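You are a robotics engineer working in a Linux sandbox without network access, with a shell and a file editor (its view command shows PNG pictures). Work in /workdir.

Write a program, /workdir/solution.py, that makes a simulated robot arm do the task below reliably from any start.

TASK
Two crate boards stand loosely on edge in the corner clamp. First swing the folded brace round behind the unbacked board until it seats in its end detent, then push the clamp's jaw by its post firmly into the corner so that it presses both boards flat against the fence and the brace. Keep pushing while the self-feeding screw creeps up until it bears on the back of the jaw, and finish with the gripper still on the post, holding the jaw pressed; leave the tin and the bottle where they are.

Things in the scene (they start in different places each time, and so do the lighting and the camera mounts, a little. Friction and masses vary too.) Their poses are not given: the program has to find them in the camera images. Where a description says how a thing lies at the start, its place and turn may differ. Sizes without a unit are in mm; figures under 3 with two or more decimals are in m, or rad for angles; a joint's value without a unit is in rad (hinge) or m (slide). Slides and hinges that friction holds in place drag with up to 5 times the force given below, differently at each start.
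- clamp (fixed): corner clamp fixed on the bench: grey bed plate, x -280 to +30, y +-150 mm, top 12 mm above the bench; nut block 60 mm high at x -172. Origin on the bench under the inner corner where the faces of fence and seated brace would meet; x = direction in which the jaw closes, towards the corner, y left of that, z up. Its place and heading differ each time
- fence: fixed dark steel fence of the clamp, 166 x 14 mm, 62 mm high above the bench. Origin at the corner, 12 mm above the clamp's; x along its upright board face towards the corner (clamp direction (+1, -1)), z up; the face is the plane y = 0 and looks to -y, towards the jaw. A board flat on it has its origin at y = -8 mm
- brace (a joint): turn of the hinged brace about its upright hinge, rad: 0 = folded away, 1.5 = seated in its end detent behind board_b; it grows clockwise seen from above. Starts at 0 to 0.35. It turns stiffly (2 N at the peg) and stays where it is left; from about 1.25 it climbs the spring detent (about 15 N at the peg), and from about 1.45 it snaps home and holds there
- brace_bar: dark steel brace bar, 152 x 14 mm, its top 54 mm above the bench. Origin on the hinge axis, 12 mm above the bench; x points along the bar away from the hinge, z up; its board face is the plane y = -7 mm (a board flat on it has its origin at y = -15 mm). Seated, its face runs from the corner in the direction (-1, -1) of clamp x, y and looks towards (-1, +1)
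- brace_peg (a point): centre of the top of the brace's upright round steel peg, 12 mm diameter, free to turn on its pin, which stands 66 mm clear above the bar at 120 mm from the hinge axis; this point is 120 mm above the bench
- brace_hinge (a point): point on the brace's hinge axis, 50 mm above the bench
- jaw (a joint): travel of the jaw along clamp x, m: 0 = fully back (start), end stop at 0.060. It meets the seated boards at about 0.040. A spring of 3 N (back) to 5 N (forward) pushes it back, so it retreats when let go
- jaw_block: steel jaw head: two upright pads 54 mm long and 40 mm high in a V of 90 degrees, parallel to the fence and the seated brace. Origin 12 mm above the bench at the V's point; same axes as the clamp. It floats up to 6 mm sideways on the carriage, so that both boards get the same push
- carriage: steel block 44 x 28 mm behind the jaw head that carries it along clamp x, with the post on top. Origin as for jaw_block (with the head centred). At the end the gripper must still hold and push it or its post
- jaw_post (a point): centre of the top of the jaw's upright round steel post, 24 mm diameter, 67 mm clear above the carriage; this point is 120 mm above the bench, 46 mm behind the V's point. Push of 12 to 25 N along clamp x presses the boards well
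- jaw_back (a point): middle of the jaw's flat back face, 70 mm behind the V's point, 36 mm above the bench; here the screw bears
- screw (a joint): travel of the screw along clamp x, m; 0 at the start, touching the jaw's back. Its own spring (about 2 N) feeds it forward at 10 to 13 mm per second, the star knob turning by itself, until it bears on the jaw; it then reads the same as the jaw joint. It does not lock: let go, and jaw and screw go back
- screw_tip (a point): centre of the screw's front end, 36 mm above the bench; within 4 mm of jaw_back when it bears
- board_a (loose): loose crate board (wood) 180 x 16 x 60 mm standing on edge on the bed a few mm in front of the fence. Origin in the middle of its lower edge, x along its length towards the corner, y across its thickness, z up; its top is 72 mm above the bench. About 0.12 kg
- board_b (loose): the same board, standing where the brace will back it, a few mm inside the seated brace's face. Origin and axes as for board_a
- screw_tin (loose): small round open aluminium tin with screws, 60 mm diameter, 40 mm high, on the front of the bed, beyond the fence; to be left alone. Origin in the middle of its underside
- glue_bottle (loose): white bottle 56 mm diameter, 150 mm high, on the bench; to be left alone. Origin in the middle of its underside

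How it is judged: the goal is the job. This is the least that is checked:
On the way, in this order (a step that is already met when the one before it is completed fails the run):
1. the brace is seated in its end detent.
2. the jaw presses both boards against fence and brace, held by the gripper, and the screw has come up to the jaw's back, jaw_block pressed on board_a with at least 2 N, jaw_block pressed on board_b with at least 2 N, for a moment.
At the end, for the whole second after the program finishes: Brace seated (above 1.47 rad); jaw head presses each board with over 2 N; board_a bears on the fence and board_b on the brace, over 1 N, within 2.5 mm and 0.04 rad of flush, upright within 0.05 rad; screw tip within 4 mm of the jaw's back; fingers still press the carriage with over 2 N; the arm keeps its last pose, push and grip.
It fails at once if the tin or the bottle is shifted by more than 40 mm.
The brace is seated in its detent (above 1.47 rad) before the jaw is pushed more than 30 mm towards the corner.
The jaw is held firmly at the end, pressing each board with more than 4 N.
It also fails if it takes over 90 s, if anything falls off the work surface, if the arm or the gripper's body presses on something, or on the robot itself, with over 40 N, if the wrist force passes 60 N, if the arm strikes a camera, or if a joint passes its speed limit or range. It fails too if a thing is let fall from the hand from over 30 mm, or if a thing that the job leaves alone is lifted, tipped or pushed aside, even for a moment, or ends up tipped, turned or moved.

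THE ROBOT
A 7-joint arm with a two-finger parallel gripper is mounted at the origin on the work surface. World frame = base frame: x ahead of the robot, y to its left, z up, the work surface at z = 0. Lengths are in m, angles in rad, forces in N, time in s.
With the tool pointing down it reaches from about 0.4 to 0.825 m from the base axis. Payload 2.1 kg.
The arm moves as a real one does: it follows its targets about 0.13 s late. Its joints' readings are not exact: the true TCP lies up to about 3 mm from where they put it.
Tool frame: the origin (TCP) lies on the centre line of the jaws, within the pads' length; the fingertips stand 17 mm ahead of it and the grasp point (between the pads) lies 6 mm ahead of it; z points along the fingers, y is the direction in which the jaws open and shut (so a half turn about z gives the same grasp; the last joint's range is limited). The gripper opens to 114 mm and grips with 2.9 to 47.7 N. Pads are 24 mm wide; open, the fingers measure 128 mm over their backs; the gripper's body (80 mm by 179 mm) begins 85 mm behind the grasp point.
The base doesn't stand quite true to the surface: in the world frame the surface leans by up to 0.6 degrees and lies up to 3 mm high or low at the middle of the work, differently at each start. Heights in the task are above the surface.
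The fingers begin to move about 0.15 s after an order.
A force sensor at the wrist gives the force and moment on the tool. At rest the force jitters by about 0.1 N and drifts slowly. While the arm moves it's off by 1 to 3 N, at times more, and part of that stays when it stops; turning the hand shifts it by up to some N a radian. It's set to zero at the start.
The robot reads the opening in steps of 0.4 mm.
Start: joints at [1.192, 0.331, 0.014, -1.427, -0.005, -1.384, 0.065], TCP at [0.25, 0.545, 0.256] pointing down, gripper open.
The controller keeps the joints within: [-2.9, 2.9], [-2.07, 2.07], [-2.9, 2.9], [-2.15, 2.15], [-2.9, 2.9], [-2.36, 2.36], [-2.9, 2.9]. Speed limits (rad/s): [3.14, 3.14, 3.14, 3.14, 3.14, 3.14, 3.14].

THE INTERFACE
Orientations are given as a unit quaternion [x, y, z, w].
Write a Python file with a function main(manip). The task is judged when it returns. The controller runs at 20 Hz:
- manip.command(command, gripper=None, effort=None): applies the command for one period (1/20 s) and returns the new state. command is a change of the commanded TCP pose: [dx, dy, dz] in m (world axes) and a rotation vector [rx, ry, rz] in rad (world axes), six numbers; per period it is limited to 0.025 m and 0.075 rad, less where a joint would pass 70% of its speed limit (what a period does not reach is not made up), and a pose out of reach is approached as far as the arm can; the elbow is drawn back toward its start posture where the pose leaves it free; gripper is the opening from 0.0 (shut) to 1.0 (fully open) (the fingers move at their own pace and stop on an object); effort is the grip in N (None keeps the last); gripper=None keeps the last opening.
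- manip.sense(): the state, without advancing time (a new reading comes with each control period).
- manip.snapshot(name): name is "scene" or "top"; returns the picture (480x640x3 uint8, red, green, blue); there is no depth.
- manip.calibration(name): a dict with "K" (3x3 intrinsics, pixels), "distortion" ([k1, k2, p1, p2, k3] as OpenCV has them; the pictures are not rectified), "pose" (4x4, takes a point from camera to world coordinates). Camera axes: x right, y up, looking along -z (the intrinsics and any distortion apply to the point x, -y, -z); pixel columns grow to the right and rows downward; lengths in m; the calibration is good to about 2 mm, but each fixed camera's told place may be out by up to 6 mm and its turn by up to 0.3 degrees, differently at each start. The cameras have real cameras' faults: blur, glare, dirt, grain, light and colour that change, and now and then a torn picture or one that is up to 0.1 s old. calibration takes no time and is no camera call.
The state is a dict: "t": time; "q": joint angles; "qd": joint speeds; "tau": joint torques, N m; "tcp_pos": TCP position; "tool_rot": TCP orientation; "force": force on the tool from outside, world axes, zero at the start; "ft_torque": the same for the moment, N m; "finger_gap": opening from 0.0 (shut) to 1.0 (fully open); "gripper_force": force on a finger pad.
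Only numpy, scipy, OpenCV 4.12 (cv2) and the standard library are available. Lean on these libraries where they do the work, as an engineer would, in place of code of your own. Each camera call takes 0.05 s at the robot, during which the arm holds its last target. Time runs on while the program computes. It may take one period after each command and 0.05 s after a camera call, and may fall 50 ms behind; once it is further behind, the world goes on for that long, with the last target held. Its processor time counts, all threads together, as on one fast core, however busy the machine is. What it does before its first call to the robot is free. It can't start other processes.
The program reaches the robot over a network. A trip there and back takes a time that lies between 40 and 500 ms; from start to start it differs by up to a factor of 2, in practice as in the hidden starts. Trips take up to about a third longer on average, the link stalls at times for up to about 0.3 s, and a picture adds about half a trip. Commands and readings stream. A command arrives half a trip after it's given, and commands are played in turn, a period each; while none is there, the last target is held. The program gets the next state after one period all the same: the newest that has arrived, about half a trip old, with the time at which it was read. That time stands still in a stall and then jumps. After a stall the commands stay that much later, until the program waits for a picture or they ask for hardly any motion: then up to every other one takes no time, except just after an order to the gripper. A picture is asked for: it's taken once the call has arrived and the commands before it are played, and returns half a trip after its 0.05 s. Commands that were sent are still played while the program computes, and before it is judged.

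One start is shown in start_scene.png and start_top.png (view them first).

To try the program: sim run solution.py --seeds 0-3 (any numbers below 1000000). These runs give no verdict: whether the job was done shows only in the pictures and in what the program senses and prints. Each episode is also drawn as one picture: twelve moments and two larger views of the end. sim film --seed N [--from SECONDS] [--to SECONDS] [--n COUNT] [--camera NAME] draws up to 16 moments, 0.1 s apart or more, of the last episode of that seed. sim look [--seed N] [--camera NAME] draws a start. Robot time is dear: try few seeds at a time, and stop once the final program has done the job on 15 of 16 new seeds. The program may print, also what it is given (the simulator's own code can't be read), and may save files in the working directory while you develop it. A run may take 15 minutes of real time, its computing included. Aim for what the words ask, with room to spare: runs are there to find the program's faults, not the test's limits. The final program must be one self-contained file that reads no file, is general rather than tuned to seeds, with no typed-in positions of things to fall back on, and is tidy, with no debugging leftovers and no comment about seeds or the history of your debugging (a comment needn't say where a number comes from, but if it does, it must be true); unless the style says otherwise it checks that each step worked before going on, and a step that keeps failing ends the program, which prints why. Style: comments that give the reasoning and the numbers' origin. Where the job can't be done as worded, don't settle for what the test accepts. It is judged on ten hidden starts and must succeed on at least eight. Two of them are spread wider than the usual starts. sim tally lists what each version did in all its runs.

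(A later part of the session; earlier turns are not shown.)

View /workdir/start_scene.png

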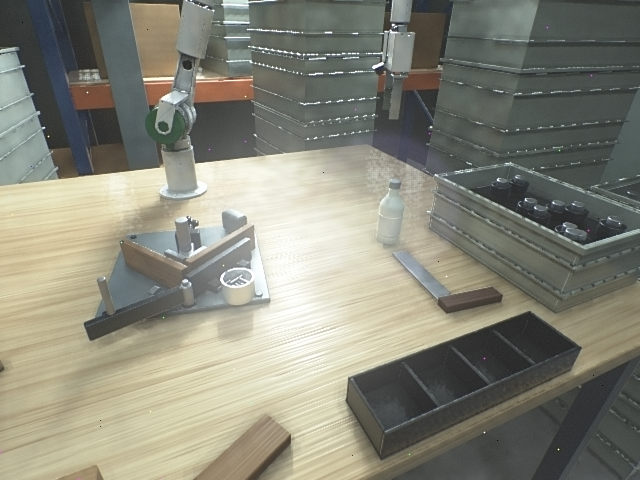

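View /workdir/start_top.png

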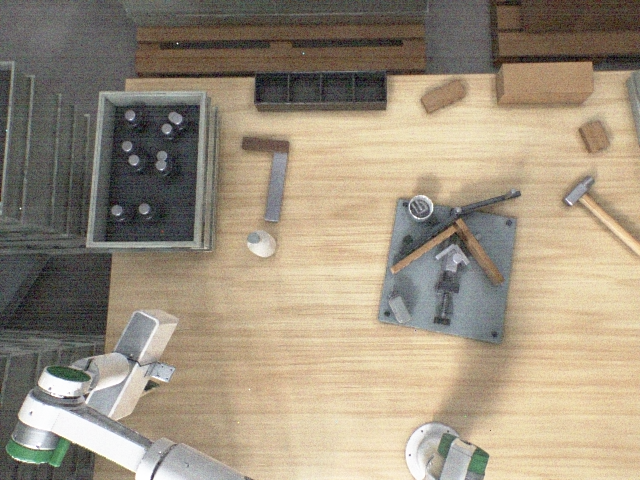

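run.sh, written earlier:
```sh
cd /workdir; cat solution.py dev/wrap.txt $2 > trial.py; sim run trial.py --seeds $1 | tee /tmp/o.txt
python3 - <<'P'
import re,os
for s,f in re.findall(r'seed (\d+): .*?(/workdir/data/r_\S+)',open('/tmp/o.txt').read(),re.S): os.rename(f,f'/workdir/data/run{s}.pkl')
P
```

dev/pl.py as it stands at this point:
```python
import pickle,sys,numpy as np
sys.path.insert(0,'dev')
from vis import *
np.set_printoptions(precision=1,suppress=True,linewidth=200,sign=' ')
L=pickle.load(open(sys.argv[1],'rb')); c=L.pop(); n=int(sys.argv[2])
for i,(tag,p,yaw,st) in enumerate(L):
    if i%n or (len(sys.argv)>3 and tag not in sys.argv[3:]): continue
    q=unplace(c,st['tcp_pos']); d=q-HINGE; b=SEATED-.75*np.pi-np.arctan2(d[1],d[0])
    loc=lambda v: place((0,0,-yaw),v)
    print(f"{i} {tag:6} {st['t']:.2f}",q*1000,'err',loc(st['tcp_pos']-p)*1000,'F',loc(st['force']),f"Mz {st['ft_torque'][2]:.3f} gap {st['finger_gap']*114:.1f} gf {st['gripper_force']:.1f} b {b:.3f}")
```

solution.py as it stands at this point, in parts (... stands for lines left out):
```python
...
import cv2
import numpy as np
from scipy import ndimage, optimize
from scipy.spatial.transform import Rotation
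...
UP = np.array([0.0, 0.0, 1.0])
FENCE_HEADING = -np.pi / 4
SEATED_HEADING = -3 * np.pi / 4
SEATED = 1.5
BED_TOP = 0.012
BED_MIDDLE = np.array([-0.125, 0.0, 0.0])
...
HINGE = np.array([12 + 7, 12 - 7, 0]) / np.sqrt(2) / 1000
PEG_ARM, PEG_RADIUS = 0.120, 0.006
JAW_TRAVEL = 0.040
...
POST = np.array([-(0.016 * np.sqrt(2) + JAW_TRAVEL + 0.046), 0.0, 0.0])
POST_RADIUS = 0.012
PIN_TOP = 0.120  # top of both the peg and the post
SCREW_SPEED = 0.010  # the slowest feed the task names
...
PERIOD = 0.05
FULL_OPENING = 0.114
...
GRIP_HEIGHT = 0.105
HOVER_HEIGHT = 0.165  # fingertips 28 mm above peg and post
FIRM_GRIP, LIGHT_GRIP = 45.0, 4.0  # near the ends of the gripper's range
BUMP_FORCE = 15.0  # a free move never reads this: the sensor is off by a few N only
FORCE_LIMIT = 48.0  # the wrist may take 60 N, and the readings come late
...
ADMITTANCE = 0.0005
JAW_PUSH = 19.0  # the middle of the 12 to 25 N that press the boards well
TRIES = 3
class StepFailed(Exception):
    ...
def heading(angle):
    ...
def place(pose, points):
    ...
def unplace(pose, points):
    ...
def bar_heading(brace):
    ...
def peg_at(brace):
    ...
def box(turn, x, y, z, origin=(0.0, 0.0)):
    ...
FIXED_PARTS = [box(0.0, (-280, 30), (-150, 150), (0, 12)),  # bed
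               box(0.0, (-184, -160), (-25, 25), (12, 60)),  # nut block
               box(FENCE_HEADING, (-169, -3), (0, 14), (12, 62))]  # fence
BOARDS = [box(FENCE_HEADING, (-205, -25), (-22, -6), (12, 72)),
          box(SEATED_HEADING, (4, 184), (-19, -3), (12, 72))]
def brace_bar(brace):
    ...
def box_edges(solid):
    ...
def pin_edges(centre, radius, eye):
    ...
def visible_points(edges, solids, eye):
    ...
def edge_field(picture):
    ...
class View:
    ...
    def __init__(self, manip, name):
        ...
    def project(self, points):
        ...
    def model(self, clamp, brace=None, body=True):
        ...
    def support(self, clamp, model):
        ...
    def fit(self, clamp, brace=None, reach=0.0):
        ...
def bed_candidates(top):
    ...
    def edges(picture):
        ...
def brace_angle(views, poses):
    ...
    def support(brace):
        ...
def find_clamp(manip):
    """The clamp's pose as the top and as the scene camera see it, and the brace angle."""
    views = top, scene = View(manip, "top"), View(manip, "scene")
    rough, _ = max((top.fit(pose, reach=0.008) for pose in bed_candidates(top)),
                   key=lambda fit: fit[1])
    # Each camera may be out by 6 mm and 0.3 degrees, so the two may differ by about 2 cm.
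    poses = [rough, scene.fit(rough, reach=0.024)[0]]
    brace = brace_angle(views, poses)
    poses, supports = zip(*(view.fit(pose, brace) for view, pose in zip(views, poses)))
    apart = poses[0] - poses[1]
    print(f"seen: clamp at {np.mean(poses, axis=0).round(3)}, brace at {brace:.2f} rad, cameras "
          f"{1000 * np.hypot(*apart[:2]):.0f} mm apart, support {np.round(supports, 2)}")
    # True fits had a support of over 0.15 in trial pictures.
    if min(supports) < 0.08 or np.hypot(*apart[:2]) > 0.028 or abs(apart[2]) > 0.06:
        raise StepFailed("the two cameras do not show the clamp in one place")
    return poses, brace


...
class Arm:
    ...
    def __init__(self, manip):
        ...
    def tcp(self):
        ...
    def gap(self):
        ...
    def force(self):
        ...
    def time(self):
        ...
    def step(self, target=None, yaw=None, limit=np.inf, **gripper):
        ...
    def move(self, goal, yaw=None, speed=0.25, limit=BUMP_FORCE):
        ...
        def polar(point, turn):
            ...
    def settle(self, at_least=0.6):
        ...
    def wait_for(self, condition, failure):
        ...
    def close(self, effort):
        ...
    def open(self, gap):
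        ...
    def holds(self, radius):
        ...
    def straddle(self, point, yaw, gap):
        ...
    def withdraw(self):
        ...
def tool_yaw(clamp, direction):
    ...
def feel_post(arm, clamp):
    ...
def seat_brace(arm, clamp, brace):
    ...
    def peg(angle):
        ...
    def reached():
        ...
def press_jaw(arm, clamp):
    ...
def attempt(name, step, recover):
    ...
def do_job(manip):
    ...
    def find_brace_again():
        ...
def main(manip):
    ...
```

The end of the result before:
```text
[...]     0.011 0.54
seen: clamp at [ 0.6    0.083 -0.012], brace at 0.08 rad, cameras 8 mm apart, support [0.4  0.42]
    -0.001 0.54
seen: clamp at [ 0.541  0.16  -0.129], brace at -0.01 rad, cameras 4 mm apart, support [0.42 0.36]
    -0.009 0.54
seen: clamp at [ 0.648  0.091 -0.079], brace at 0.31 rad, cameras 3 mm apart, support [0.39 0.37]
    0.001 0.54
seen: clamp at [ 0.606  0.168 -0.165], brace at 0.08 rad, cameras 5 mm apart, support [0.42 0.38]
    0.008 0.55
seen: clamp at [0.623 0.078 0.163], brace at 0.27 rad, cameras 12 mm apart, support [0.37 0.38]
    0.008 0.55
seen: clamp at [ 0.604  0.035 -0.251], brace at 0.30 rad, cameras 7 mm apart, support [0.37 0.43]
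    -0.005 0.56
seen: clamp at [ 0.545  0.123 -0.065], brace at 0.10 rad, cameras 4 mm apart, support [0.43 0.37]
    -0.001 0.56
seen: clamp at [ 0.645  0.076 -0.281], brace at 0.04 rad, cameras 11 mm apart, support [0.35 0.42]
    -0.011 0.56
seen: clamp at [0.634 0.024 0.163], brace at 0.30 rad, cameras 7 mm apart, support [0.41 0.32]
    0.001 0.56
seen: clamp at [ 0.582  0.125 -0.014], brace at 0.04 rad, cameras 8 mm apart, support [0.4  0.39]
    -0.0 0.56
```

```bash
cd /workdir; sed -i 's/# True fits had a support of over 0.15 in trial pictures./# Correct fits had a support of 0.3 to 0.45 in trial pictures./; s/min(supports) < 0.08/min(supports) < 0.2/' solution.py; bash dev/run.sh 0
cat > dev/pl.py <<'E'
import pickle,sys,numpy as np
sys.path.insert(0,'.')
from solution import *
np.set_printoptions(precision=1,suppress=True,linewidth=200,sign=' ')
d=pickle.load(open(f'data/run{sys.argv[1]}.pkl','rb')); c=d['clamp']; n=int(sys.argv[2]); t0,t1=map(float,sys.argv[3:5])
for i,(p,st,k) in enumerate(d['log']):
    if (i%n and not k) or not t0<st['t']<t1: continue
    q=unplace(c,st['tcp_pos']); dd=q-HINGE; b=SEATED-.75*np.pi-np.arctan2(dd[1],dd[0])
    R=Rotation.from_quat(st['tool_rot']); x=R.apply([1,0,0]); yaw=np.arctan2(x[1],x[0]); tilt=np.degrees(np.arccos(-R.apply([0,0,1])[2]))
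    loc=lambda v: place((0,0,-yaw),v)
    print(f"{st['t']:.2f}",q*1000,'err',loc(st['tcp_pos']-p-d['log'][0][1]['tcp_pos'])*1000,'F',loc(st['force']),f"tilt {tilt:.1f} gap {st['finger_gap']*114:.1f} gf {st['gripper_force']:.0f} b {b:.3f} q7 {st['q'][6]:.2f}",k or '')
E
python3 dev/pl.py 0 6 20 90
```

```text
seed 0: ran (51.97 s, 0.53 s of it while the program computed)
  peaks (forces smoothed over 0.04 s; joint_speed as a share of its limit): {'wrist_N': 21.02, 'joint_speed': 0.39}
  printed:
    seen: clamp at [ 0.653  0.053 -0.285], brace at 0.28 rad, cameras 7 mm apart, support [0.38 0.4 ]
    felt: the post is [4.  1.8] mm from where it was seen
    brace: at 1.504 rad, after a push of up to 21 N
    jaw: pushed 40.5 mm and held with 18.5 N
    done after 49 s
    /workdir/data/r_1799217347427_7948.pkl
seed 0 drawn, picture: /workdir/pics/film_16_0.png
1 run
20.14 [  63.9 -104.9  165. ] err [-1.1 -2.1  0.2] F [-0.1  1.1 -0. ] tilt 0.3 gap 49.9 gf 0 b 0.279 q7 -1.73 
20.43 [  64.2 -106.   165. ] err [-2.3 -2.   0.3] F [ 0.   1.1 -0.2] tilt 0.3 gap 49.9 gf 0 b 0.280 q7 -1.73 
20.73 [  64.5 -106.7  165. ] err [-3.  -1.9  0.3] F [ 0.3  1.  -0.4] tilt 0.4 gap 49.9 gf 0 b 0.281 q7 -1.73 
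21.04 [  64.6 -107.2  165. ] err [-3.8 -1.8  9.9] F [ 0.2  1.2 -0.1] tilt 0.4 gap 49.9 gf 0 b 0.282 q7 -1.73 
21.34 [  66.7 -106.1  160.7] err [-4.4 -4.1 33.3] F [-0.2  0.9  0.7] tilt 0.7 gap 49.9 gf 0 b 0.262 q7 -1.74 
21.64 [  63.4 -105.8  133.4] err [-3.2 -1.1 27. ] F [ 1.4  0.8 -0.2] tilt 0.2 gap 49.9 gf 0 b 0.286 q7 -1.73 
21.94 [  63.6 -105.1  109.4] err [-2.7 -1.7  4.6] F [ 0.8  0.6  0.6] tilt 0.3 gap 49.9 gf 0 b 0.282 q7 -1.73 
22.15 [  63.9 -104.9  105.3] err [-2.7 -2.   0.5] F [ 0.3  1.2 -0.2] tilt 0.4 gap 49.9 gf 0 b 0.279 q7 -1.73 
22.49 [  64.  -104.9  105.1] err [-2.7 -2.   0.4] F [ 0.3  1.2 -0.1] tilt 0.4 gap 49.9 gf 0 b 0.279 q7 -1.73 {'gripper': 0.0, 'effort': 45.0}
22.51 [  64.  -104.9  105.1] err [-2.7 -2.   0.4] F [ 0.4  1.1  0.1] tilt 0.4 gap 49.9 gf 0 b 0.278 q7 -1.73 
22.81 [  63.9 -104.9  105. ] err [-2.7 -2.   0.2] F [ 0.2  1.2 -0.1] tilt 0.4 gap 49.9 gf 0 b 0.279 q7 -1.73 
23.14 [  65.  -104.5  104.9] err [-2.8 -3.2  0.2] F [ 1.2 -1.1 -0.1] tilt 0.6 gap 11.8 gf 3 b 0.269 q7 -1.73 
23.44 [  64.9 -104.5  104.9] err [-2.8 -3.   0.2] F [ 0.6  1.  -0.2] tilt 0.5 gap 11.4 gf 45 b 0.270 q7 -1.73 
23.73 [  64.8 -104.5  104.9] err [ -3.  -11.4   0.2] F [-0.1 -0.5 -0.3] tilt 0.5 gap 11.4 gf 45 b 0.271 q7 -1.73 
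24.04 [  63.1 -105.2  104.9] err [ -3.2 -22.2   0. ] F [-0.1 -6.8  0.8] tilt 1.0 gap 11.4 gf 45 b 0.286 q7 -1.69 
24.31 [  52.9 -109.2  104.9] err [ -3.  -24.1   0. ] F [-0.9 -7.5  0.9] tilt 0.9 gap 11.4 gf 45 b 0.377 q7 -1.61 
24.63 [  46.8 -111.   104.9] err [ -3.7 -30.3  -0.2] F [ 0.5 -7.7  0.7] tilt 0.9 gap 11.4 gf 45 b 0.431 q7 -1.56 
24.93 [  35.  -113.6  104.9] err [ -3.3 -30.9  -0.2] F [ 0.9 -7.8  0.1] tilt 0.9 gap 11.4 gf 45 b 0.532 q7 -1.47 
25.21 [  23.2 -115.1  104.9] err [ -3.1 -31.7  -0.2] F [ 0.6 -9.   0.7] tilt 0.9 gap 11.4 gf 45 b 0.633 q7 -1.37 
25.51 [  10.6 -115.3  105. ] err [ -2.8 -31.8  -0.1] F [ 1.3 -9.2 -0.5] tilt 0.9 gap 11.4 gf 45 b 0.738 q7 -1.27 
25.84 [  -3. -114.  105.] err [ -2.3 -30.8  -0. ] F [ 2.8 -8.8 -0.2] tilt 0.9 gap 11.4 gf 45 b 0.853 q7 -1.15 
26.14 [ -14.8 -111.6  105. ] err [ -2.2 -31.4   0.1] F [ 4.4 -9.5 -1.9] tilt 0.9 gap 11.4 gf 45 b 0.955 q7 -1.04 
26.43 [ -26.  -108.2  105.1] err [ -1.9 -29.9   0.3] F [ 3.9 -9.7 -1.1] tilt 0.9 gap 11.4 gf 45 b 1.054 q7 -0.93 
26.74 [ -37.  -103.5  105.2] err [ -1.1 -23.6   0.6] F [ 4.8 -8.7 -1.5] tilt 1.0 gap 11.4 gf 45 b 1.155 q7 -0.81 
26.92 [ -42.1 -100.9  105.2] err [ -1.7 -23.3   0.8] F [ 6.1 -8.  -1.5] tilt 1.1 gap 11.4 gf 45 b 1.204 q7 -0.75 
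27.33 [-47.9 -97.5 105.2] err [ -1.9 -22.2   1. ] F [ 6.4 -8.6 -1.6] tilt 1.1 gap 11.4 gf 45 b 1.260 q7 -0.67 
27.62 [-49.  -96.9 105.3] err [ -2.2 -26.5   1.4] F [  7.6 -12.3  -3. ] tilt 1.5 gap 11.4 gf 45 b 1.271 q7 -0.62 
27.91 [-49.7 -96.4 105.4] err [ -2.5 -31.4   2.3] F [ 10.9 -15.7  -6.3] tilt 1.8 gap 11.4 gf 45 b 1.278 q7 -0.57 
28.21 [-51.3 -95.3 105.4] err [ -2.8 -35.2   3.3] F [ 11.  -16.9  -6.6] tilt 2.1 gap 11.4 gf 45 b 1.294 q7 -0.51 
28.42 [-53.2 -94.  105.4] err [ -3.6 -38.5   4.1] F [  9.8 -17.6  -4.6] tilt 2.1 gap 11.4 gf 45 b 1.314 q7 -0.48 
28.84 [-56.8 -91.2 105.4] err [ -5.2 -39.7   4.6] F [  7.7 -18.6  -1.6] tilt 2.3 gap 11.4 gf 45 b 1.352 q7 -0.45 
29.13 [-59.1 -89.4 105.4] err [ -6.9 -42.2   4.6] F [  6.4 -19.7   1. ] tilt 2.4 gap 11.4 gf 46 b 1.378 q7 -0.44 
29.44 [-61.9 -87.1 105.3] err [ -8.6 -44.    4.4] F [  4.3 -20.    2.5] tilt 2.4 gap 11.4 gf 46 b 1.408 q7 -0.42 
29.72 [-64.6 -84.6 105.3] err [-10.3 -45.7   4. ] F [  2.5 -19.9   3. ] tilt 2.5 gap 11.4 gf 46 b 1.440 q7 -0.41 
30.02 [-70.6 -78.7 105.3] err [ -9.9 -35.7   3.7] F [ -1.1 -17.    6.2] tilt 2.3 gap 11.4 gf 45 b 1.511 q7 -0.40 
30.33 [-70.8 -78.6 105.4] err [ -6.  -27.2   2.8] F [ -0.5 -21.2   3.6] tilt 2.6 gap 11.4 gf 46 b 1.513 q7 -0.39 
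30.63 [-70.8 -78.6 105.4] err [ -1.3 -17.    1.7] F [ -0.2 -20.3   2.7] tilt 2.5 gap 11.4 gf 46 b 1.512 q7 -0.39 
30.94 [-70.6 -79.  105.4] err [  2.1 -10.    0.8] F [  2.1 -13.7   4. ] tilt 2.0 gap 11.4 gf 45 b 1.509 q7 -0.41 
31.24 [-70.5 -79.5 105.4] err [ 2.6 -8.9  0.7] F [ 6.3 -7.3  3.3] tilt 1.3 gap 11.4 gf 45 b 1.505 q7 -0.43 
31.54 [-70.4 -79.6 105.4] err [ 2.5 -9.1  0.6] F [ 6.6 -5.4  3.7] tilt 1.0 gap 11.4 gf 45 b 1.504 q7 -0.44 
31.82 [-70.4 -79.6 105.4] err [ 2.5 -9.1  0.7] F [ 6.6 -5.4  3.1] tilt 0.9 gap 11.4 gf 45 b 1.504 q7 -0.44 
32.13 [-70.3 -79.6 105.4] err [ 2.5 -9.1  0.7] F [ 6.1 -5.2  2.5] tilt 0.9 gap 11.4 gf 45 b 1.504 q7 -0.44 
32.42 [-70.3 -79.6 105.5] err [ 2.2 -8.1  0.7] F [ 5.9 -5.2  2.1] tilt 0.9 gap 11.4 gf 45 b 1.504 q7 -0.44 
32.72 [-70.3 -79.6 105.5] err [ 0.7 -3.5  0.3] F [ 5.5 -5.1  1.6] tilt 0.9 gap 11.4 gf 45 b 1.504 q7 -0.44 
33.02 [-70.3 -79.7 105.5] err [ 0.7 -3.6  0.2] F [ 5.9 -4.8  1.3] tilt 0.7 gap 11.4 gf 45 b 1.503 q7 -0.44 
33.34 [-70.1 -79.7 105.6] err [ 0.8 -3.7  0.3] F [ 5.  -3.6 -0.2] tilt 0.4 gap 11.4 gf 45 b 1.502 q7 -0.44 {'gripper': 0.5263157894736842}
33.64 [-70.1 -79.7 105.5] err [ 0.8 -3.7  0.3] F [ 4.9 -3.5 -0.2] tilt 0.4 gap 11.4 gf 45 b 1.502 q7 -0.44 
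33.93 [-73.1 -80.5 105.1] err [-1.8 -2.2 -0.1] F [ 0.8 -1.7 -0. ] tilt 0.6 gap 26.3 gf 0 b 1.515 q7 -0.44 
34.23 [-70.8 -78.2 105.1] err [ 1.3 -2.2 -3.5] F [ 0.5 -1.2 -0.2] tilt 0.4 gap 59.0 gf 0 b 1.515 q7 -0.44 
34.51 [-70.5 -79.2 105.1] err [  0.8  -3.1 -40.5] F [ 1.  -1.   0.4] tilt 0.4 gap 60.1 gf 0 b 1.507 q7 -0.44 
34.84 [-70.2 -79.2 137. ] err [  1.   -3.3 -27.8] F [ 0.7  0.5  0.2] tilt 0.4 gap 60.1 gf 0 b 1.505 q7 -0.44 {'gripper': 0.5263157894736842}
35.14 [-70.  -79.1 164.2] err [ -6.5 -22.   -0.6] F [ 0.8 -1.8 -0. ] tilt 0.4 gap 60.1 gf 0 b 1.505 q7 -0.44 
35.42 [-72.1 -70.2 166.8] err [-21.1 -51.9   2.1] F [-0.1 -1.8 -0.3] tilt 0.5 gap 60.1 gf 0 b 1.573 q7 -0.52 
35.74 [-89.1 -31.9 167. ] err [-24.7 -31.6   2.2] F [ 0.3  0.4 -1.2] tilt 0.5 gap 60.1 gf 0 b 1.953 q7 -0.79 
36.04 [-104.4   -2.6  167.1] err [-4.4 -7.4  2.3] F [ 0.9  0.4  0.5] tilt 0.5 gap 60.1 gf 0 b 2.233 q7 -1.00 
36.33 [-107.8    0.9  166.2] err [-1.2 -3.8  1.4] F [-0.   0.4 -0.2] tilt 0.5 gap 60.1 gf 0 b 2.263 q7 -1.03 
36.62 [-108.7    0.4  166.2] err [-1.6 -2.9  1.5] F [ 0.   0.6 -0.3] tilt 0.5 gap 60.1 gf 0 b 2.260 q7 -1.04 
36.94 [-109.7   -0.1  164.5] err [-2.1 -1.9 -0.2] F [ 0.3  0.   0.1] tilt 0.3 gap 60.1 gf 0 b 2.256 q7 -1.04 
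37.21 [-109.3    0.1  164.5] err [-1.9 -2.3 -0.3] F [-0.3 -0.   0.1] tilt 0.3 gap 60.1 gf 0 b 2.258 q7 -1.04 
37.54 [-108.7    0.4  164.9] err [-1.6 -2.9  0.6] F [-0.4  0.  -0. ] tilt 0.4 gap 60.1 gf 0 b 2.260 q7 -1.05 
37.83 [-108.7    0.4  164.9] err [-1.5 -2.9 18.1] F [-0.2  0.3  0.3] tilt 0.4 gap 60.1 gf 0 b 2.260 q7 -1.05 
38.12 [-106.9    1.4  154.4] err [-0.4 -4.6 35.9] F [-0.8  0.7  1.5] tilt 0.5 gap 60.1 gf 0 b 2.268 q7 -1.05 
38.43 [-108.3    0.3  124.7] err [-1.3 -3.2 19.8] F [-1.3 -0.2  0.4] tilt 0.4 gap 60.1 gf 0 b 2.259 q7 -1.05 
38.71 [-108.6    0.   107.1] err [-1.6 -2.9  2.2] F [ 0.  -0.1 -0.4] tilt 0.4 gap 60.1 gf 0 b 2.257 q7 -1.05 
39.04 [-108.6    0.   105.2] err [-1.6 -2.9  0.3] F [ 0.2  0.3 -0.2] tilt 0.4 gap 60.1 gf 0 b 2.256 q7 -1.05 
39.08 [-108.6   -0.   105.1] err [-1.7 -2.8  0.2] F [ 0.3  0.4  0. ] tilt 0.4 gap 60.1 gf 0 b 2.256 q7 -1.05 {'gripper': 0.0, 'effort': 45.0}
39.31 [-108.9   -0.2  104.8] err [-1.8 -2.5 -0.1] F [ 0.2  0.4 -0. ] tilt 0.3 gap 60.1 gf 0 b 2.255 q7 -1.06 
39.64 [-109.3   -0.4  104.5] err [-2.1 -2.2 -0.4] F [ 0.6  0.3  0. ] tilt 0.3 gap 37.7 gf 0 b 2.253 q7 -1.06 
39.94 [-108.5   -0.4  104.4] err [-2.1 -3.  -0.5] F [ 0.9 -1.1 -2.1] tilt 0.4 gap 23.6 gf 45 b 2.253 q7 -1.06 
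40.24 [-108.5   -0.4  104.5] err [-2.1 -2.6 -0.4] F [ 0.9 -1.6 -4.5] tilt 0.4 gap 23.6 gf 45 b 2.253 q7 -1.06 
40.54 [-108.5   -0.5  104.5] err [-2.2  0.3 -0.4] F [ 0.8 -1.9 -6.5] tilt 0.3 gap 23.6 gf 45 b 2.253 q7 -1.06 
40.83 [-108.4   -0.4  104.5] err [-2.2  5.5 -0.4] F [-0.1  1.2 -6.1] tilt 0.3 gap 23.6 gf 45 b 2.253 q7 -1.06 
41.12 [-105.1   -0.4  104.5] err [-2.2  9.1 -0.4] F [-2.   5.  -4.8] tilt 0.4 gap 23.6 gf 45 b 2.253 q7 -1.06 
41.43 [-95.7  -0.4 104.5] err [-2.3  7.1 -0.4] F [-1.8  4.2 -6.5] tilt 0.3 gap 23.6 gf 45 b 2.249 q7 -1.07 
41.73 [-87.9  -0.4 104.5] err [-2.2  5.7 -0.4] F [-2.3  4.8 -6.9] tilt 0.3 gap 23.6 gf 45 b 2.246 q7 -1.08 
42.02 [-81.3  -0.4 104.5] err [-2.2  3.8 -0.4] F [-2.2  4.9 -8.2] tilt 0.3 gap 23.6 gf 45 b 2.243 q7 -1.09 
42.34 [-75.9  -0.5 104.5] err [-2.2  0.4 -0.4] F [-2.4  4.8 -7.9] tilt 0.3 gap 23.6 gf 45 b 2.240 q7 -1.09 
42.63 [-73.7  -0.5 104.4] err [-1.8 -0.   0.5] F [-2.5  5.3 -7.5] tilt 0.3 gap 23.6 gf 45 b 2.240 q7 -1.09 
42.94 [-71.8  -0.5 104.4] err [-1.5  0.2  1.5] F [-2.2  5.9 -5.9] tilt 0.3 gap 23.6 gf 45 b 2.238 q7 -1.09 
43.23 [-69.6  -0.5 104.3] err [-1.1 -0.   2.1] F [-2.6  6.3 -2.6] tilt 0.3 gap 23.6 gf 45 b 2.237 q7 -1.09 
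43.54 [-68.5  -0.5 104.3] err [-0.7  0.7  2.3] F [-2.9  8.9  0.1] tilt 0.3 gap 23.6 gf 45 b 2.236 q7 -1.10 
43.84 [-68.4  -0.5 104.3] err [-0.2  1.9  2.1] F [-2.8 12.7  2.9] tilt 0.3 gap 23.6 gf 45 b 2.236 q7 -1.10 
44.12 [-68.3  -0.5 104.3] err [ 0.2  2.8  1.6] F [-2.9 14.2  3.6] tilt 0.3 gap 23.6 gf 45 b 2.236 q7 -1.10 
44.42 [-68.3  -0.5 104.3] err [ 0.7  3.5  1. ] F [-2.5 15.3  3.2] tilt 0.4 gap 23.6 gf 45 b 2.236 q7 -1.10 
44.73 [-68.3  -0.5 104.3] err [ 1.1  4.   0.6] F [-2.5 15.7  2.2] tilt 0.4 gap 23.6 gf 45 b 2.236 q7 -1.10 
45.02 [-68.2  -0.5 104.3] err [ 1.4  4.5  0.3] F [-2.2 16.1  1.2] tilt 0.5 gap 23.6 gf 45 b 2.236 q7 -1.10 
45.32 [-68.2  -0.5 104.3] err [ 1.8  4.9  0.1] F [-1.9 16.6  0.5] tilt 0.5 gap 23.6 gf 45 b 2.236 q7 -1.10 
45.56 [-68.2  -0.5 104.3] err [ 2.1  5.3  0. ] F [-2.  16.9  0.6] tilt 0.6 gap 23.6 gf 45 b 2.235 q7 -1.10 
45.94 [-68.2  -0.5 104.4] err [ 2.4  5.6 -0.1] F [-1.6 17.4  0.4] tilt 0.6 gap 23.6 gf 45 b 2.236 q7 -1.10 
46.24 [-68.2  -0.6 104.3] err [ 2.7  5.8 -0.2] F [-1.5 17.8  0.6] tilt 0.6 gap 23.6 gf 45 b 2.235 q7 -1.10 
46.53 [-68.2  -0.5 104.4] err [ 2.9  6.  -0.3] F [-1.5 18.1  0.4] tilt 0.7 gap 23.6 gf 45 b 2.235 q7 -1.11 
46.83 [-68.2  -0.6 104.4] err [ 3.1  6.2 -0.4] F [-1.2 18.3  0.4] tilt 0.7 gap 23.6 gf 45 b 2.235 q7 -1.11 
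47.13 [-68.1  -0.6 104.4] err [ 3.4  6.3 -0.4] F [-0.9 18.3  0.1] tilt 0.7 gap 23.6 gf 45 b 2.235 q7 -1.11 
47.43 [-68.1  -0.6 104.4] err [ 3.5  6.5 -0.5] F [-0.8 18.4  0.1] tilt 0.7 gap 23.6 gf 45 b 2.235 q7 -1.11 
47.73 [-68.1  -0.6 104.4] err [ 3.7  6.6 -0.5] F [-0.9 18.7  0.1] tilt 0.7 gap 23.6 gf 45 b 2.235 q7 -1.11 
48.04 [-68.1  -0.6 104.4] err [ 3.8  6.7 -0.5] F [-0.8 18.7  0.2] tilt 0.7 gap 23.6 gf 45 b 2.235 q7 -1.11 
48.33 [-68.1  -0.6 104.4] err [ 4.   6.8 -0.6] F [-0.7 18.7  0.2] tilt 0.7 gap 23.6 gf 45 b 2.235 q7 -1.11 
48.63 [-68.1  -0.6 104.4] err [ 4.1  6.8 -0.6] F [-0.6 18.8 -0. ] tilt 0.7 gap 23.6 gf 45 b 2.235 q7 -1.11 
50.08 [-68.1  -0.6 104.4] err [ 4.1  6.8 -0.6] F [-0.4 18.9  0.1] tilt 0.7 gap 23.6 gf 45 b 2.235 q7 -1.11 
50.38 [-68.1  -0.6 104.4] err [ 4.1  6.9 -0.6] F [-0.3 18.9 -0. ] tilt 0.7 gap 23.6 gf 45 b 2.235 q7 -1.11
```

View /workdir/pics/film_16_0.png

```bash
cd /workdir; python3 dev/pl.py 0 6 0 20
```

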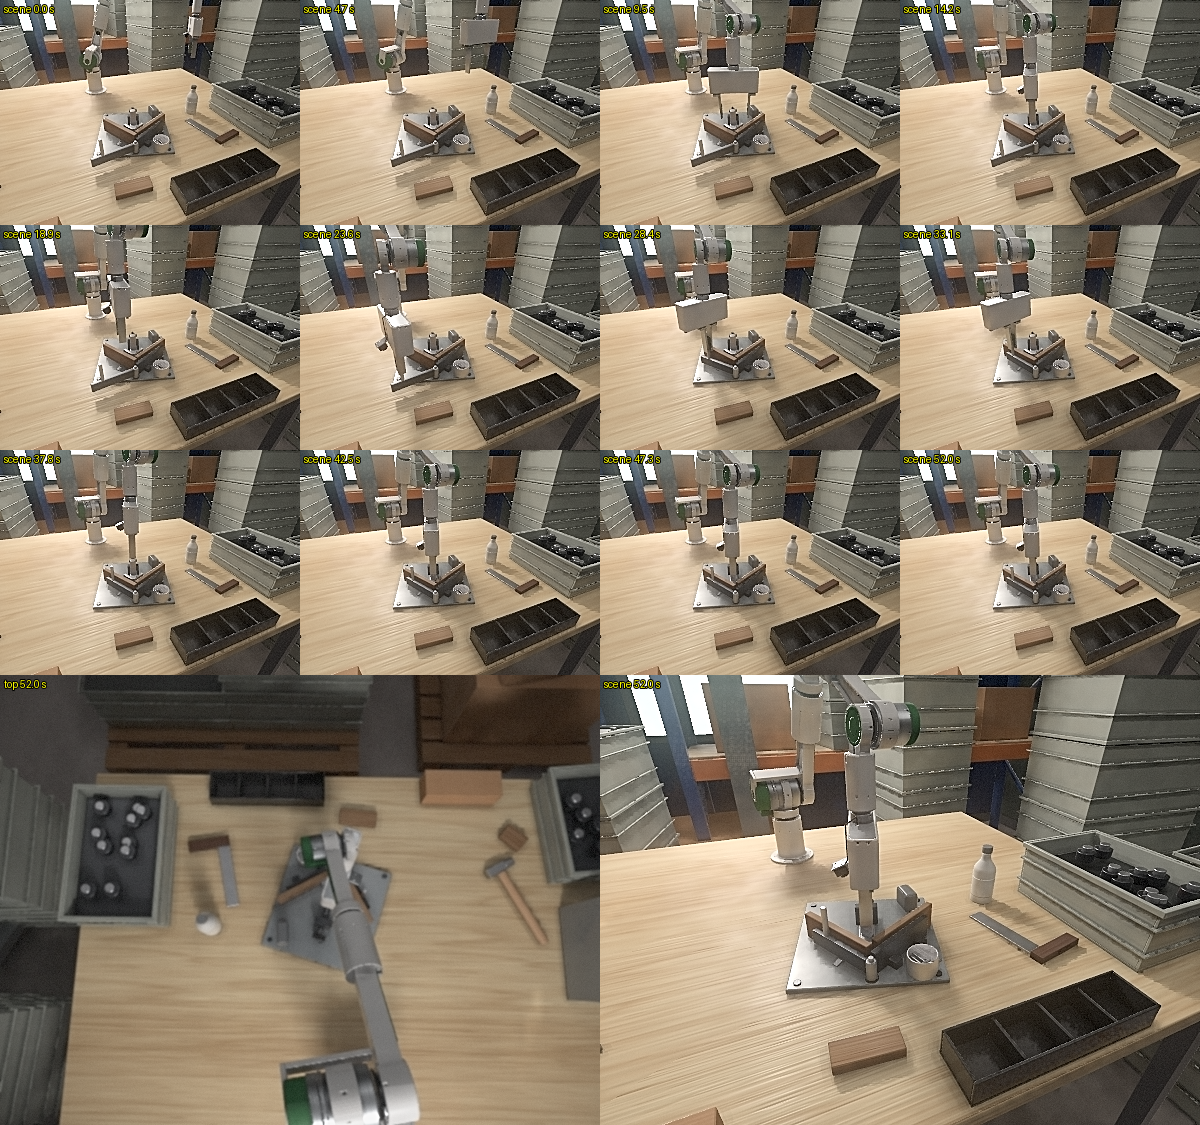

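```text
2.74 [-531.4  357.8  255.3] err [ 0.  0.  0.] F [-0.  -0.1 -0.2] tilt 0.4 gap 114.2 gf 0 b -3.421 q7 0.07 {'gripper': 0.8771929824561404}
3.04 [-530.5  357.5  256.1] err [  1.   14.4   0.8] F [ 0.1  0.1  0.3] tilt 0.1 gap 114.2 gf 0 b -3.421 q7 0.07 
3.34 [-520.3  354.6  256.9] err [  4.2  48.    1.6] F [-0.8 -0.2 -0.6] tilt 0.3 gap 100.1 gf 0 b -3.416 q7 0.08 
3.64 [-480.4  344.5  257.1] err [  7.1  74.9   1.9] F [-0.7  1.2 -2.1] tilt 0.3 gap 100.1 gf 0 b -3.393 q7 0.10 
3.94 [-419.4  322.5  256.4] err [  6.3  94.7   1.1] F [ 0.6  1.  -1.9] tilt 0.3 gap 100.1 gf 0 b -3.363 q7 0.14 
4.24 [-346.4  285.1  255.7] err [   1.4  104.5    0.4] F [ 0.3 -1.7  1. ] tilt 0.4 gap 100.1 gf 0 b -3.334 q7 0.19 
4.53 [-276.2  235.6  255.4] err [ -5.  107.7   0.2] F [ 2.5  0.3 -1.2] tilt 0.4 gap 100.1 gf 0 b -3.322 q7 0.24 
4.84 [-207.8  169.3  254.8] err [-11.6  89.3  -0.5] F [ 0.7 -1.9 -0.3] tilt 0.5 gap 100.1 gf 0 b -3.355 q7 0.30 
5.14 [-158.2  103.8  253.7] err [-13.   64.7  -1.6] F [-1.7 -3.  -3.8] tilt 0.6 gap 100.1 gf 0 b -3.469 q7 0.36 
5.41 [-130.4   55.5  253.5] err [-10.4  42.2  -1.7] F [ 0.5 -0.3 -1.8] tilt 0.6 gap 100.1 gf 0 b -3.651 q7 0.40 
5.74 [-112.8   16.7  255.4] err [-0.7  7.6  0.2] F [ 2.6 -2.1  1.1] tilt 0.4 gap 100.1 gf 0 b -3.894 q7 0.44 
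6.04 [-109.1    7.7  255.6] err [ 2.8 -1.4  0.3] F [ 2.  -1.3 -0. ] tilt 0.4 gap 100.1 gf 0 b -3.963 q7 0.45 
6.34 [-109.7    9.   255.5] err [ 2.3 -0.2  0.4] F [ 1.9 -1.3 -0.1] tilt 0.4 gap 100.1 gf 0 b -3.954 q7 0.46 
6.62 [-109.2    7.9  255.5] err [ 2.9 -1.2  8. ] F [ 1.6 -1.3  0.1] tilt 0.4 gap 100.1 gf 0 b -3.962 q7 0.47 
6.93 [-109.     7.5  250.1] err [ 3.4 -1.7 20.5] F [ 1.8 -1.2  0.6] tilt 0.4 gap 100.1 gf 0 b -3.965 q7 0.47 
7.23 [-109.3    7.5  236.2] err [ 3.5 -1.8 32. ] F [ 1.6 -0.4 -0.1] tilt 0.2 gap 100.1 gf 0 b -3.965 q7 0.47 
7.54 [-109.8    7.7  210.1] err [ 3.5 -1.7 35. ] F [ 1.9 -0.6 -0.3] tilt 0.3 gap 100.1 gf 0 b -3.964 q7 0.48 
7.84 [-110.2    7.8  180.9] err [ 3.5 -1.7 34.2] F [ 2.2 -0.9  0.4] tilt 0.4 gap 100.1 gf 0 b -3.963 q7 0.48 
8.12 [-110.7    7.9  153.7] err [ 3.5 -1.7 30.2] F [ 1.1 -1.5  0.5] tilt 0.4 gap 100.1 gf 0 b -3.962 q7 0.48 
8.44 [-111.1    8.   127.7] err [ 3.3 -1.7 19. ] F [ 1.4 -2.1 -0. ] tilt 0.4 gap 100.1 gf 0 b -3.962 q7 0.48 
8.74 [-111.4    8.1  111.3] err [ 3.  -1.6  6.5] F [ 2.5 -1.1  0.2] tilt 0.4 gap 100.1 gf 0 b -3.962 q7 0.48 
9.03 [-111.5    8.1  105.3] err [ 3.  -1.6  0.6] F [ 1.8 -1.7  0.2] tilt 0.4 gap 100.1 gf 0 b -3.961 q7 0.49 
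9.34 [-111.6    8.   104.2] err [ 2.9 -1.7 -0.5] F [ 2.  -1.3  0.1] tilt 0.4 gap 100.1 gf 0 b -3.962 q7 0.49 
9.64 [-111.7    7.9  103.6] err [ 2.7 -1.8 -1.1] F [ 2.3 -1.7  0.1] tilt 0.5 gap 100.1 gf 0 b -3.963 q7 0.49 
9.83 [-111.6    8.   104.4] err [ 2.9 -1.7 -0.3] F [ 2.  -1.6  0.2] tilt 0.4 gap 100.1 gf 0 b -3.962 q7 0.49 {'gripper': 0.0, 'effort': 4.0}
9.93 [-111.5    8.1  104.7] err [ 2.9 -1.6 -0. ] F [ 2.1 -1.5  0. ] tilt 0.4 gap 100.1 gf 0 b -3.961 q7 0.49 
10.23 [-111.5    8.1  105. ] err [ 3.  -1.6  0.3] F [ 1.9 -1.6  0.2] tilt 0.4 gap 97.0 gf 0 b -3.961 q7 0.50 
10.53 [-111.5    8.1  105. ] err [ 3.  -1.6  0.3] F [ 2.  -1.5  0.1] tilt 0.4 gap 58.6 gf 0 b -3.961 q7 0.50 
10.84 [-111.3    0.   105.1] err [ 3.2 -9.6  0.4] F [-0.  -4.3  0.4] tilt 0.9 gap 24.4 gf 4 b 2.257 q7 0.50 
11.14 [-110.8    0.2  105.1] err [ 3.7 -9.5  0.4] F [ 0.2 -7.3  1.2] tilt 1.0 gap 24.4 gf 4 b 2.258 q7 0.50 
11.18 [-110.8    0.2  105.1] err [ 3.7 -9.5  0.4] F [ 0.3 -7.1  1. ] tilt 1.0 gap 24.4 gf 4 b 2.258 q7 0.50 {'gripper': 0.8771929824561404}
11.43 [-110.8    0.2  105.1] err [ 3.7 -9.5  0.3] F [ 0.3 -7.   1.1] tilt 1.0 gap 24.4 gf 4 b 2.258 q7 0.50 
11.74 [-111.9   11.1  104.6] err [ 2.5  1.4 -0.1] F [ 3.4 -4.1  0.4] tilt 0.1 gap 46.8 gf 1 b -3.937 q7 0.50 
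12.04 [-112.3   12.   104.6] err [ 2.1  2.3 -0.2] F [ 1.9 -1.4 -0.4] tilt 0.2 gap 87.1 gf 0 b -3.931 q7 0.51 
12.33 [-111.3    8.8  105.1] err [ 3.6 -0.5  0.3] F [ 1.7 -0.9  0.3] tilt 0.3 gap 100.1 gf 0 b -3.956 q7 0.51 
12.64 [-111.2    8.   105.5] err [ 5.6 -0.2  0.8] F [ 1.2 -1.   0.2] tilt 0.3 gap 100.1 gf 0 b -3.962 q7 0.47 
12.94 [-113.     6.6  105.5] err [ 6.4 -0.9  0.7] F [ 1.6 -1.7 -0.1] tilt 0.4 gap 100.1 gf 0 b -3.973 q7 0.27 
13.23 [-115.4    4.7  105.5] err [ 6.4 -2.9  0.8] F [ 1.1 -0.9 -0.7] tilt 0.4 gap 100.1 gf 0 b -3.989 q7 -0.03 
13.54 [-118.4    2.3  105.5] err [ 4.1 -4.9  0.8] F [ 1.1  0.5 -0.6] tilt 0.4 gap 100.1 gf 0 b 2.276 q7 -0.41 
13.83 [-120.9    0.4  105.6] err [ 1.1 -5.2  0.8] F [-1.2  0.3 -0. ] tilt 0.4 gap 100.1 gf 0 b 2.262 q7 -0.74 
14.13 [-122.6   -0.9  105.6] err [-1.2 -3.9  0.9] F [ 0.2  0.5 -0.2] tilt 0.4 gap 100.1 gf 0 b 2.253 q7 -0.95 
14.44 [-123.2   -1.5  105.6] err [-2.  -3.2  0.9] F [ 0.1  0.2 -0.4] tilt 0.4 gap 100.1 gf 0 b 2.249 q7 -1.01 
14.72 [-124.6   -1.9  105.3] err [-2.5 -1.8  0.6] F [-0.4  0.4 -0.1] tilt 0.4 gap 100.1 gf 0 b 2.246 q7 -1.01 
15.03 [-123.9   -1.3  105. ] err [-1.8 -2.5  0.2] F [-0.1  0.4 -0.2] tilt 0.4 gap 100.1 gf 0 b 2.250 q7 -1.01 
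15.29 [-123.6   -1.1  104.9] err [-1.6 -2.8  0.2] F [ 0.   0.5 -0. ] tilt 0.4 gap 100.1 gf 0 b 2.252 q7 -1.02 {'gripper': 0.0, 'effort': 4.0}
15.33 [-123.6   -1.1  104.9] err [-1.6 -2.9  0.2] F [-0.1  0.4 -0.1] tilt 0.4 gap 100.1 gf 0 b 2.252 q7 -1.02 
15.62 [-123.5   -1.1  105. ] err [-1.6 -2.9  0.3] F [-0.2  0.3  0. ] tilt 0.4 gap 100.1 gf 0 b 2.252 q7 -1.02 
15.94 [-123.4   -1.   105. ] err [-1.6 -3.   0.3] F [-0.   0.4 -0.1] tilt 0.4 gap 63.9 gf 0 b 2.252 q7 -1.03 
16.24 [-116.8   -1.6  105.7] err [-2.1 -9.6  1. ] F [ 2.6 -7.7 -6.6] tilt 1.2 gap 40.3 gf 4 b 2.246 q7 -1.03 
16.40 [-116.8   -1.6  105.7] err [-2.1 -9.6  1. ] F [ 2.5 -7.5 -6.5] tilt 1.2 gap 40.3 gf 4 b 2.246 q7 -1.03 {'gripper': 0.8771929824561404}
16.54 [-116.8   -1.6  105.7] err [-2.1 -9.6  1. ] F [ 2.6 -7.6 -6.5] tilt 1.2 gap 40.3 gf 4 b 2.246 q7 -1.04 
16.82 [-117.3   -1.6  105.7] err [-2.1 -9.2  0.9] F [ 2.5 -6.4 -4.3] tilt 1.1 gap 41.5 gf 3 b 2.246 q7 -1.04 
17.14 [-123.5    0.1  105.5] err [-0.4 -3.   0.8] F [ 0.7  0.4  0.5] tilt 0.4 gap 81.8 gf 0 b 2.261 q7 -1.04 
17.28 [-123.9   -0.5  105.6] err [-1.1 -2.6  0.8] F [ 0.   0.4 -0.2] tilt 0.3 gap 98.2 gf 0 b 2.256 q7 -1.04 {'gripper': 0.8345076624977983}
17.44 [-123.7   -0.8  105.4] err [-1.4 -2.8 -6.9] F [-0.4  0.3 -0.5] tilt 0.4 gap 100.1 gf 0 b 2.254 q7 -1.04 
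17.73 [-124.1   -1.4  105.6] err [ -1.9  -2.3 -46.1] F [ 0.1  0.8 -1.1] tilt 0.3 gap 96.3 gf 0 b 2.250 q7 -1.04 
17.98 [-123.4   -1.1  133.8] err [ -1.7  -3.  -30.9] F [ 0.7  2.4 -0.1] tilt 0.3 gap 95.1 gf 0 b 2.251 q7 -1.05 {'gripper': 0.4385964912280702}
18.03 [-123.1   -1.   141.2] err [ -1.2  -2.4 -23.5] F [-0.3  1.3 -0. ] tilt 0.4 gap 95.1 gf 0 b 2.252 q7 -1.05 
18.31 [-123.1   -0.9  164.2] err [13.8 37.5 -0.6] F [-0.2  0.2  0.2] tilt 0.4 gap 95.1 gf 0 b 2.253 q7 -1.05 
18.64 [-96.5 -11.2 167.1] err [ 46.3  82.6   2.4] F [ 1.4  1.9 -0.5] tilt 0.3 gap 60.5 gf 0 b 2.152 q7 -1.15 
18.94 [-27.1 -44.3 167.2] err [ 64.9  63.2   2.5] F [ 1.6  0.3 -0. ] tilt 0.3 gap 49.9 gf 0 b 1.417 q7 -1.40 
19.23 [ 40.1 -88.1 167. ] err [ 23.3  14.    2.3] F [ 0.8  3.1  0.4] tilt 0.7 gap 49.9 gf 0 b 0.431 q7 -1.64 
19.53 [  64.3 -108.   166.4] err [-4.1 -1.2  1.6] F [ 0.   1.3 -0.1] tilt 0.5 gap 49.9 gf 0 b 0.287 q7 -1.73 
19.84 [  64.2 -104.9  165.3] err [-1.3 -2.4  0.6] F [-0.2  1.5 -0.5] tilt 0.4 gap 49.9 gf 0 b 0.277 q7 -1.73
```

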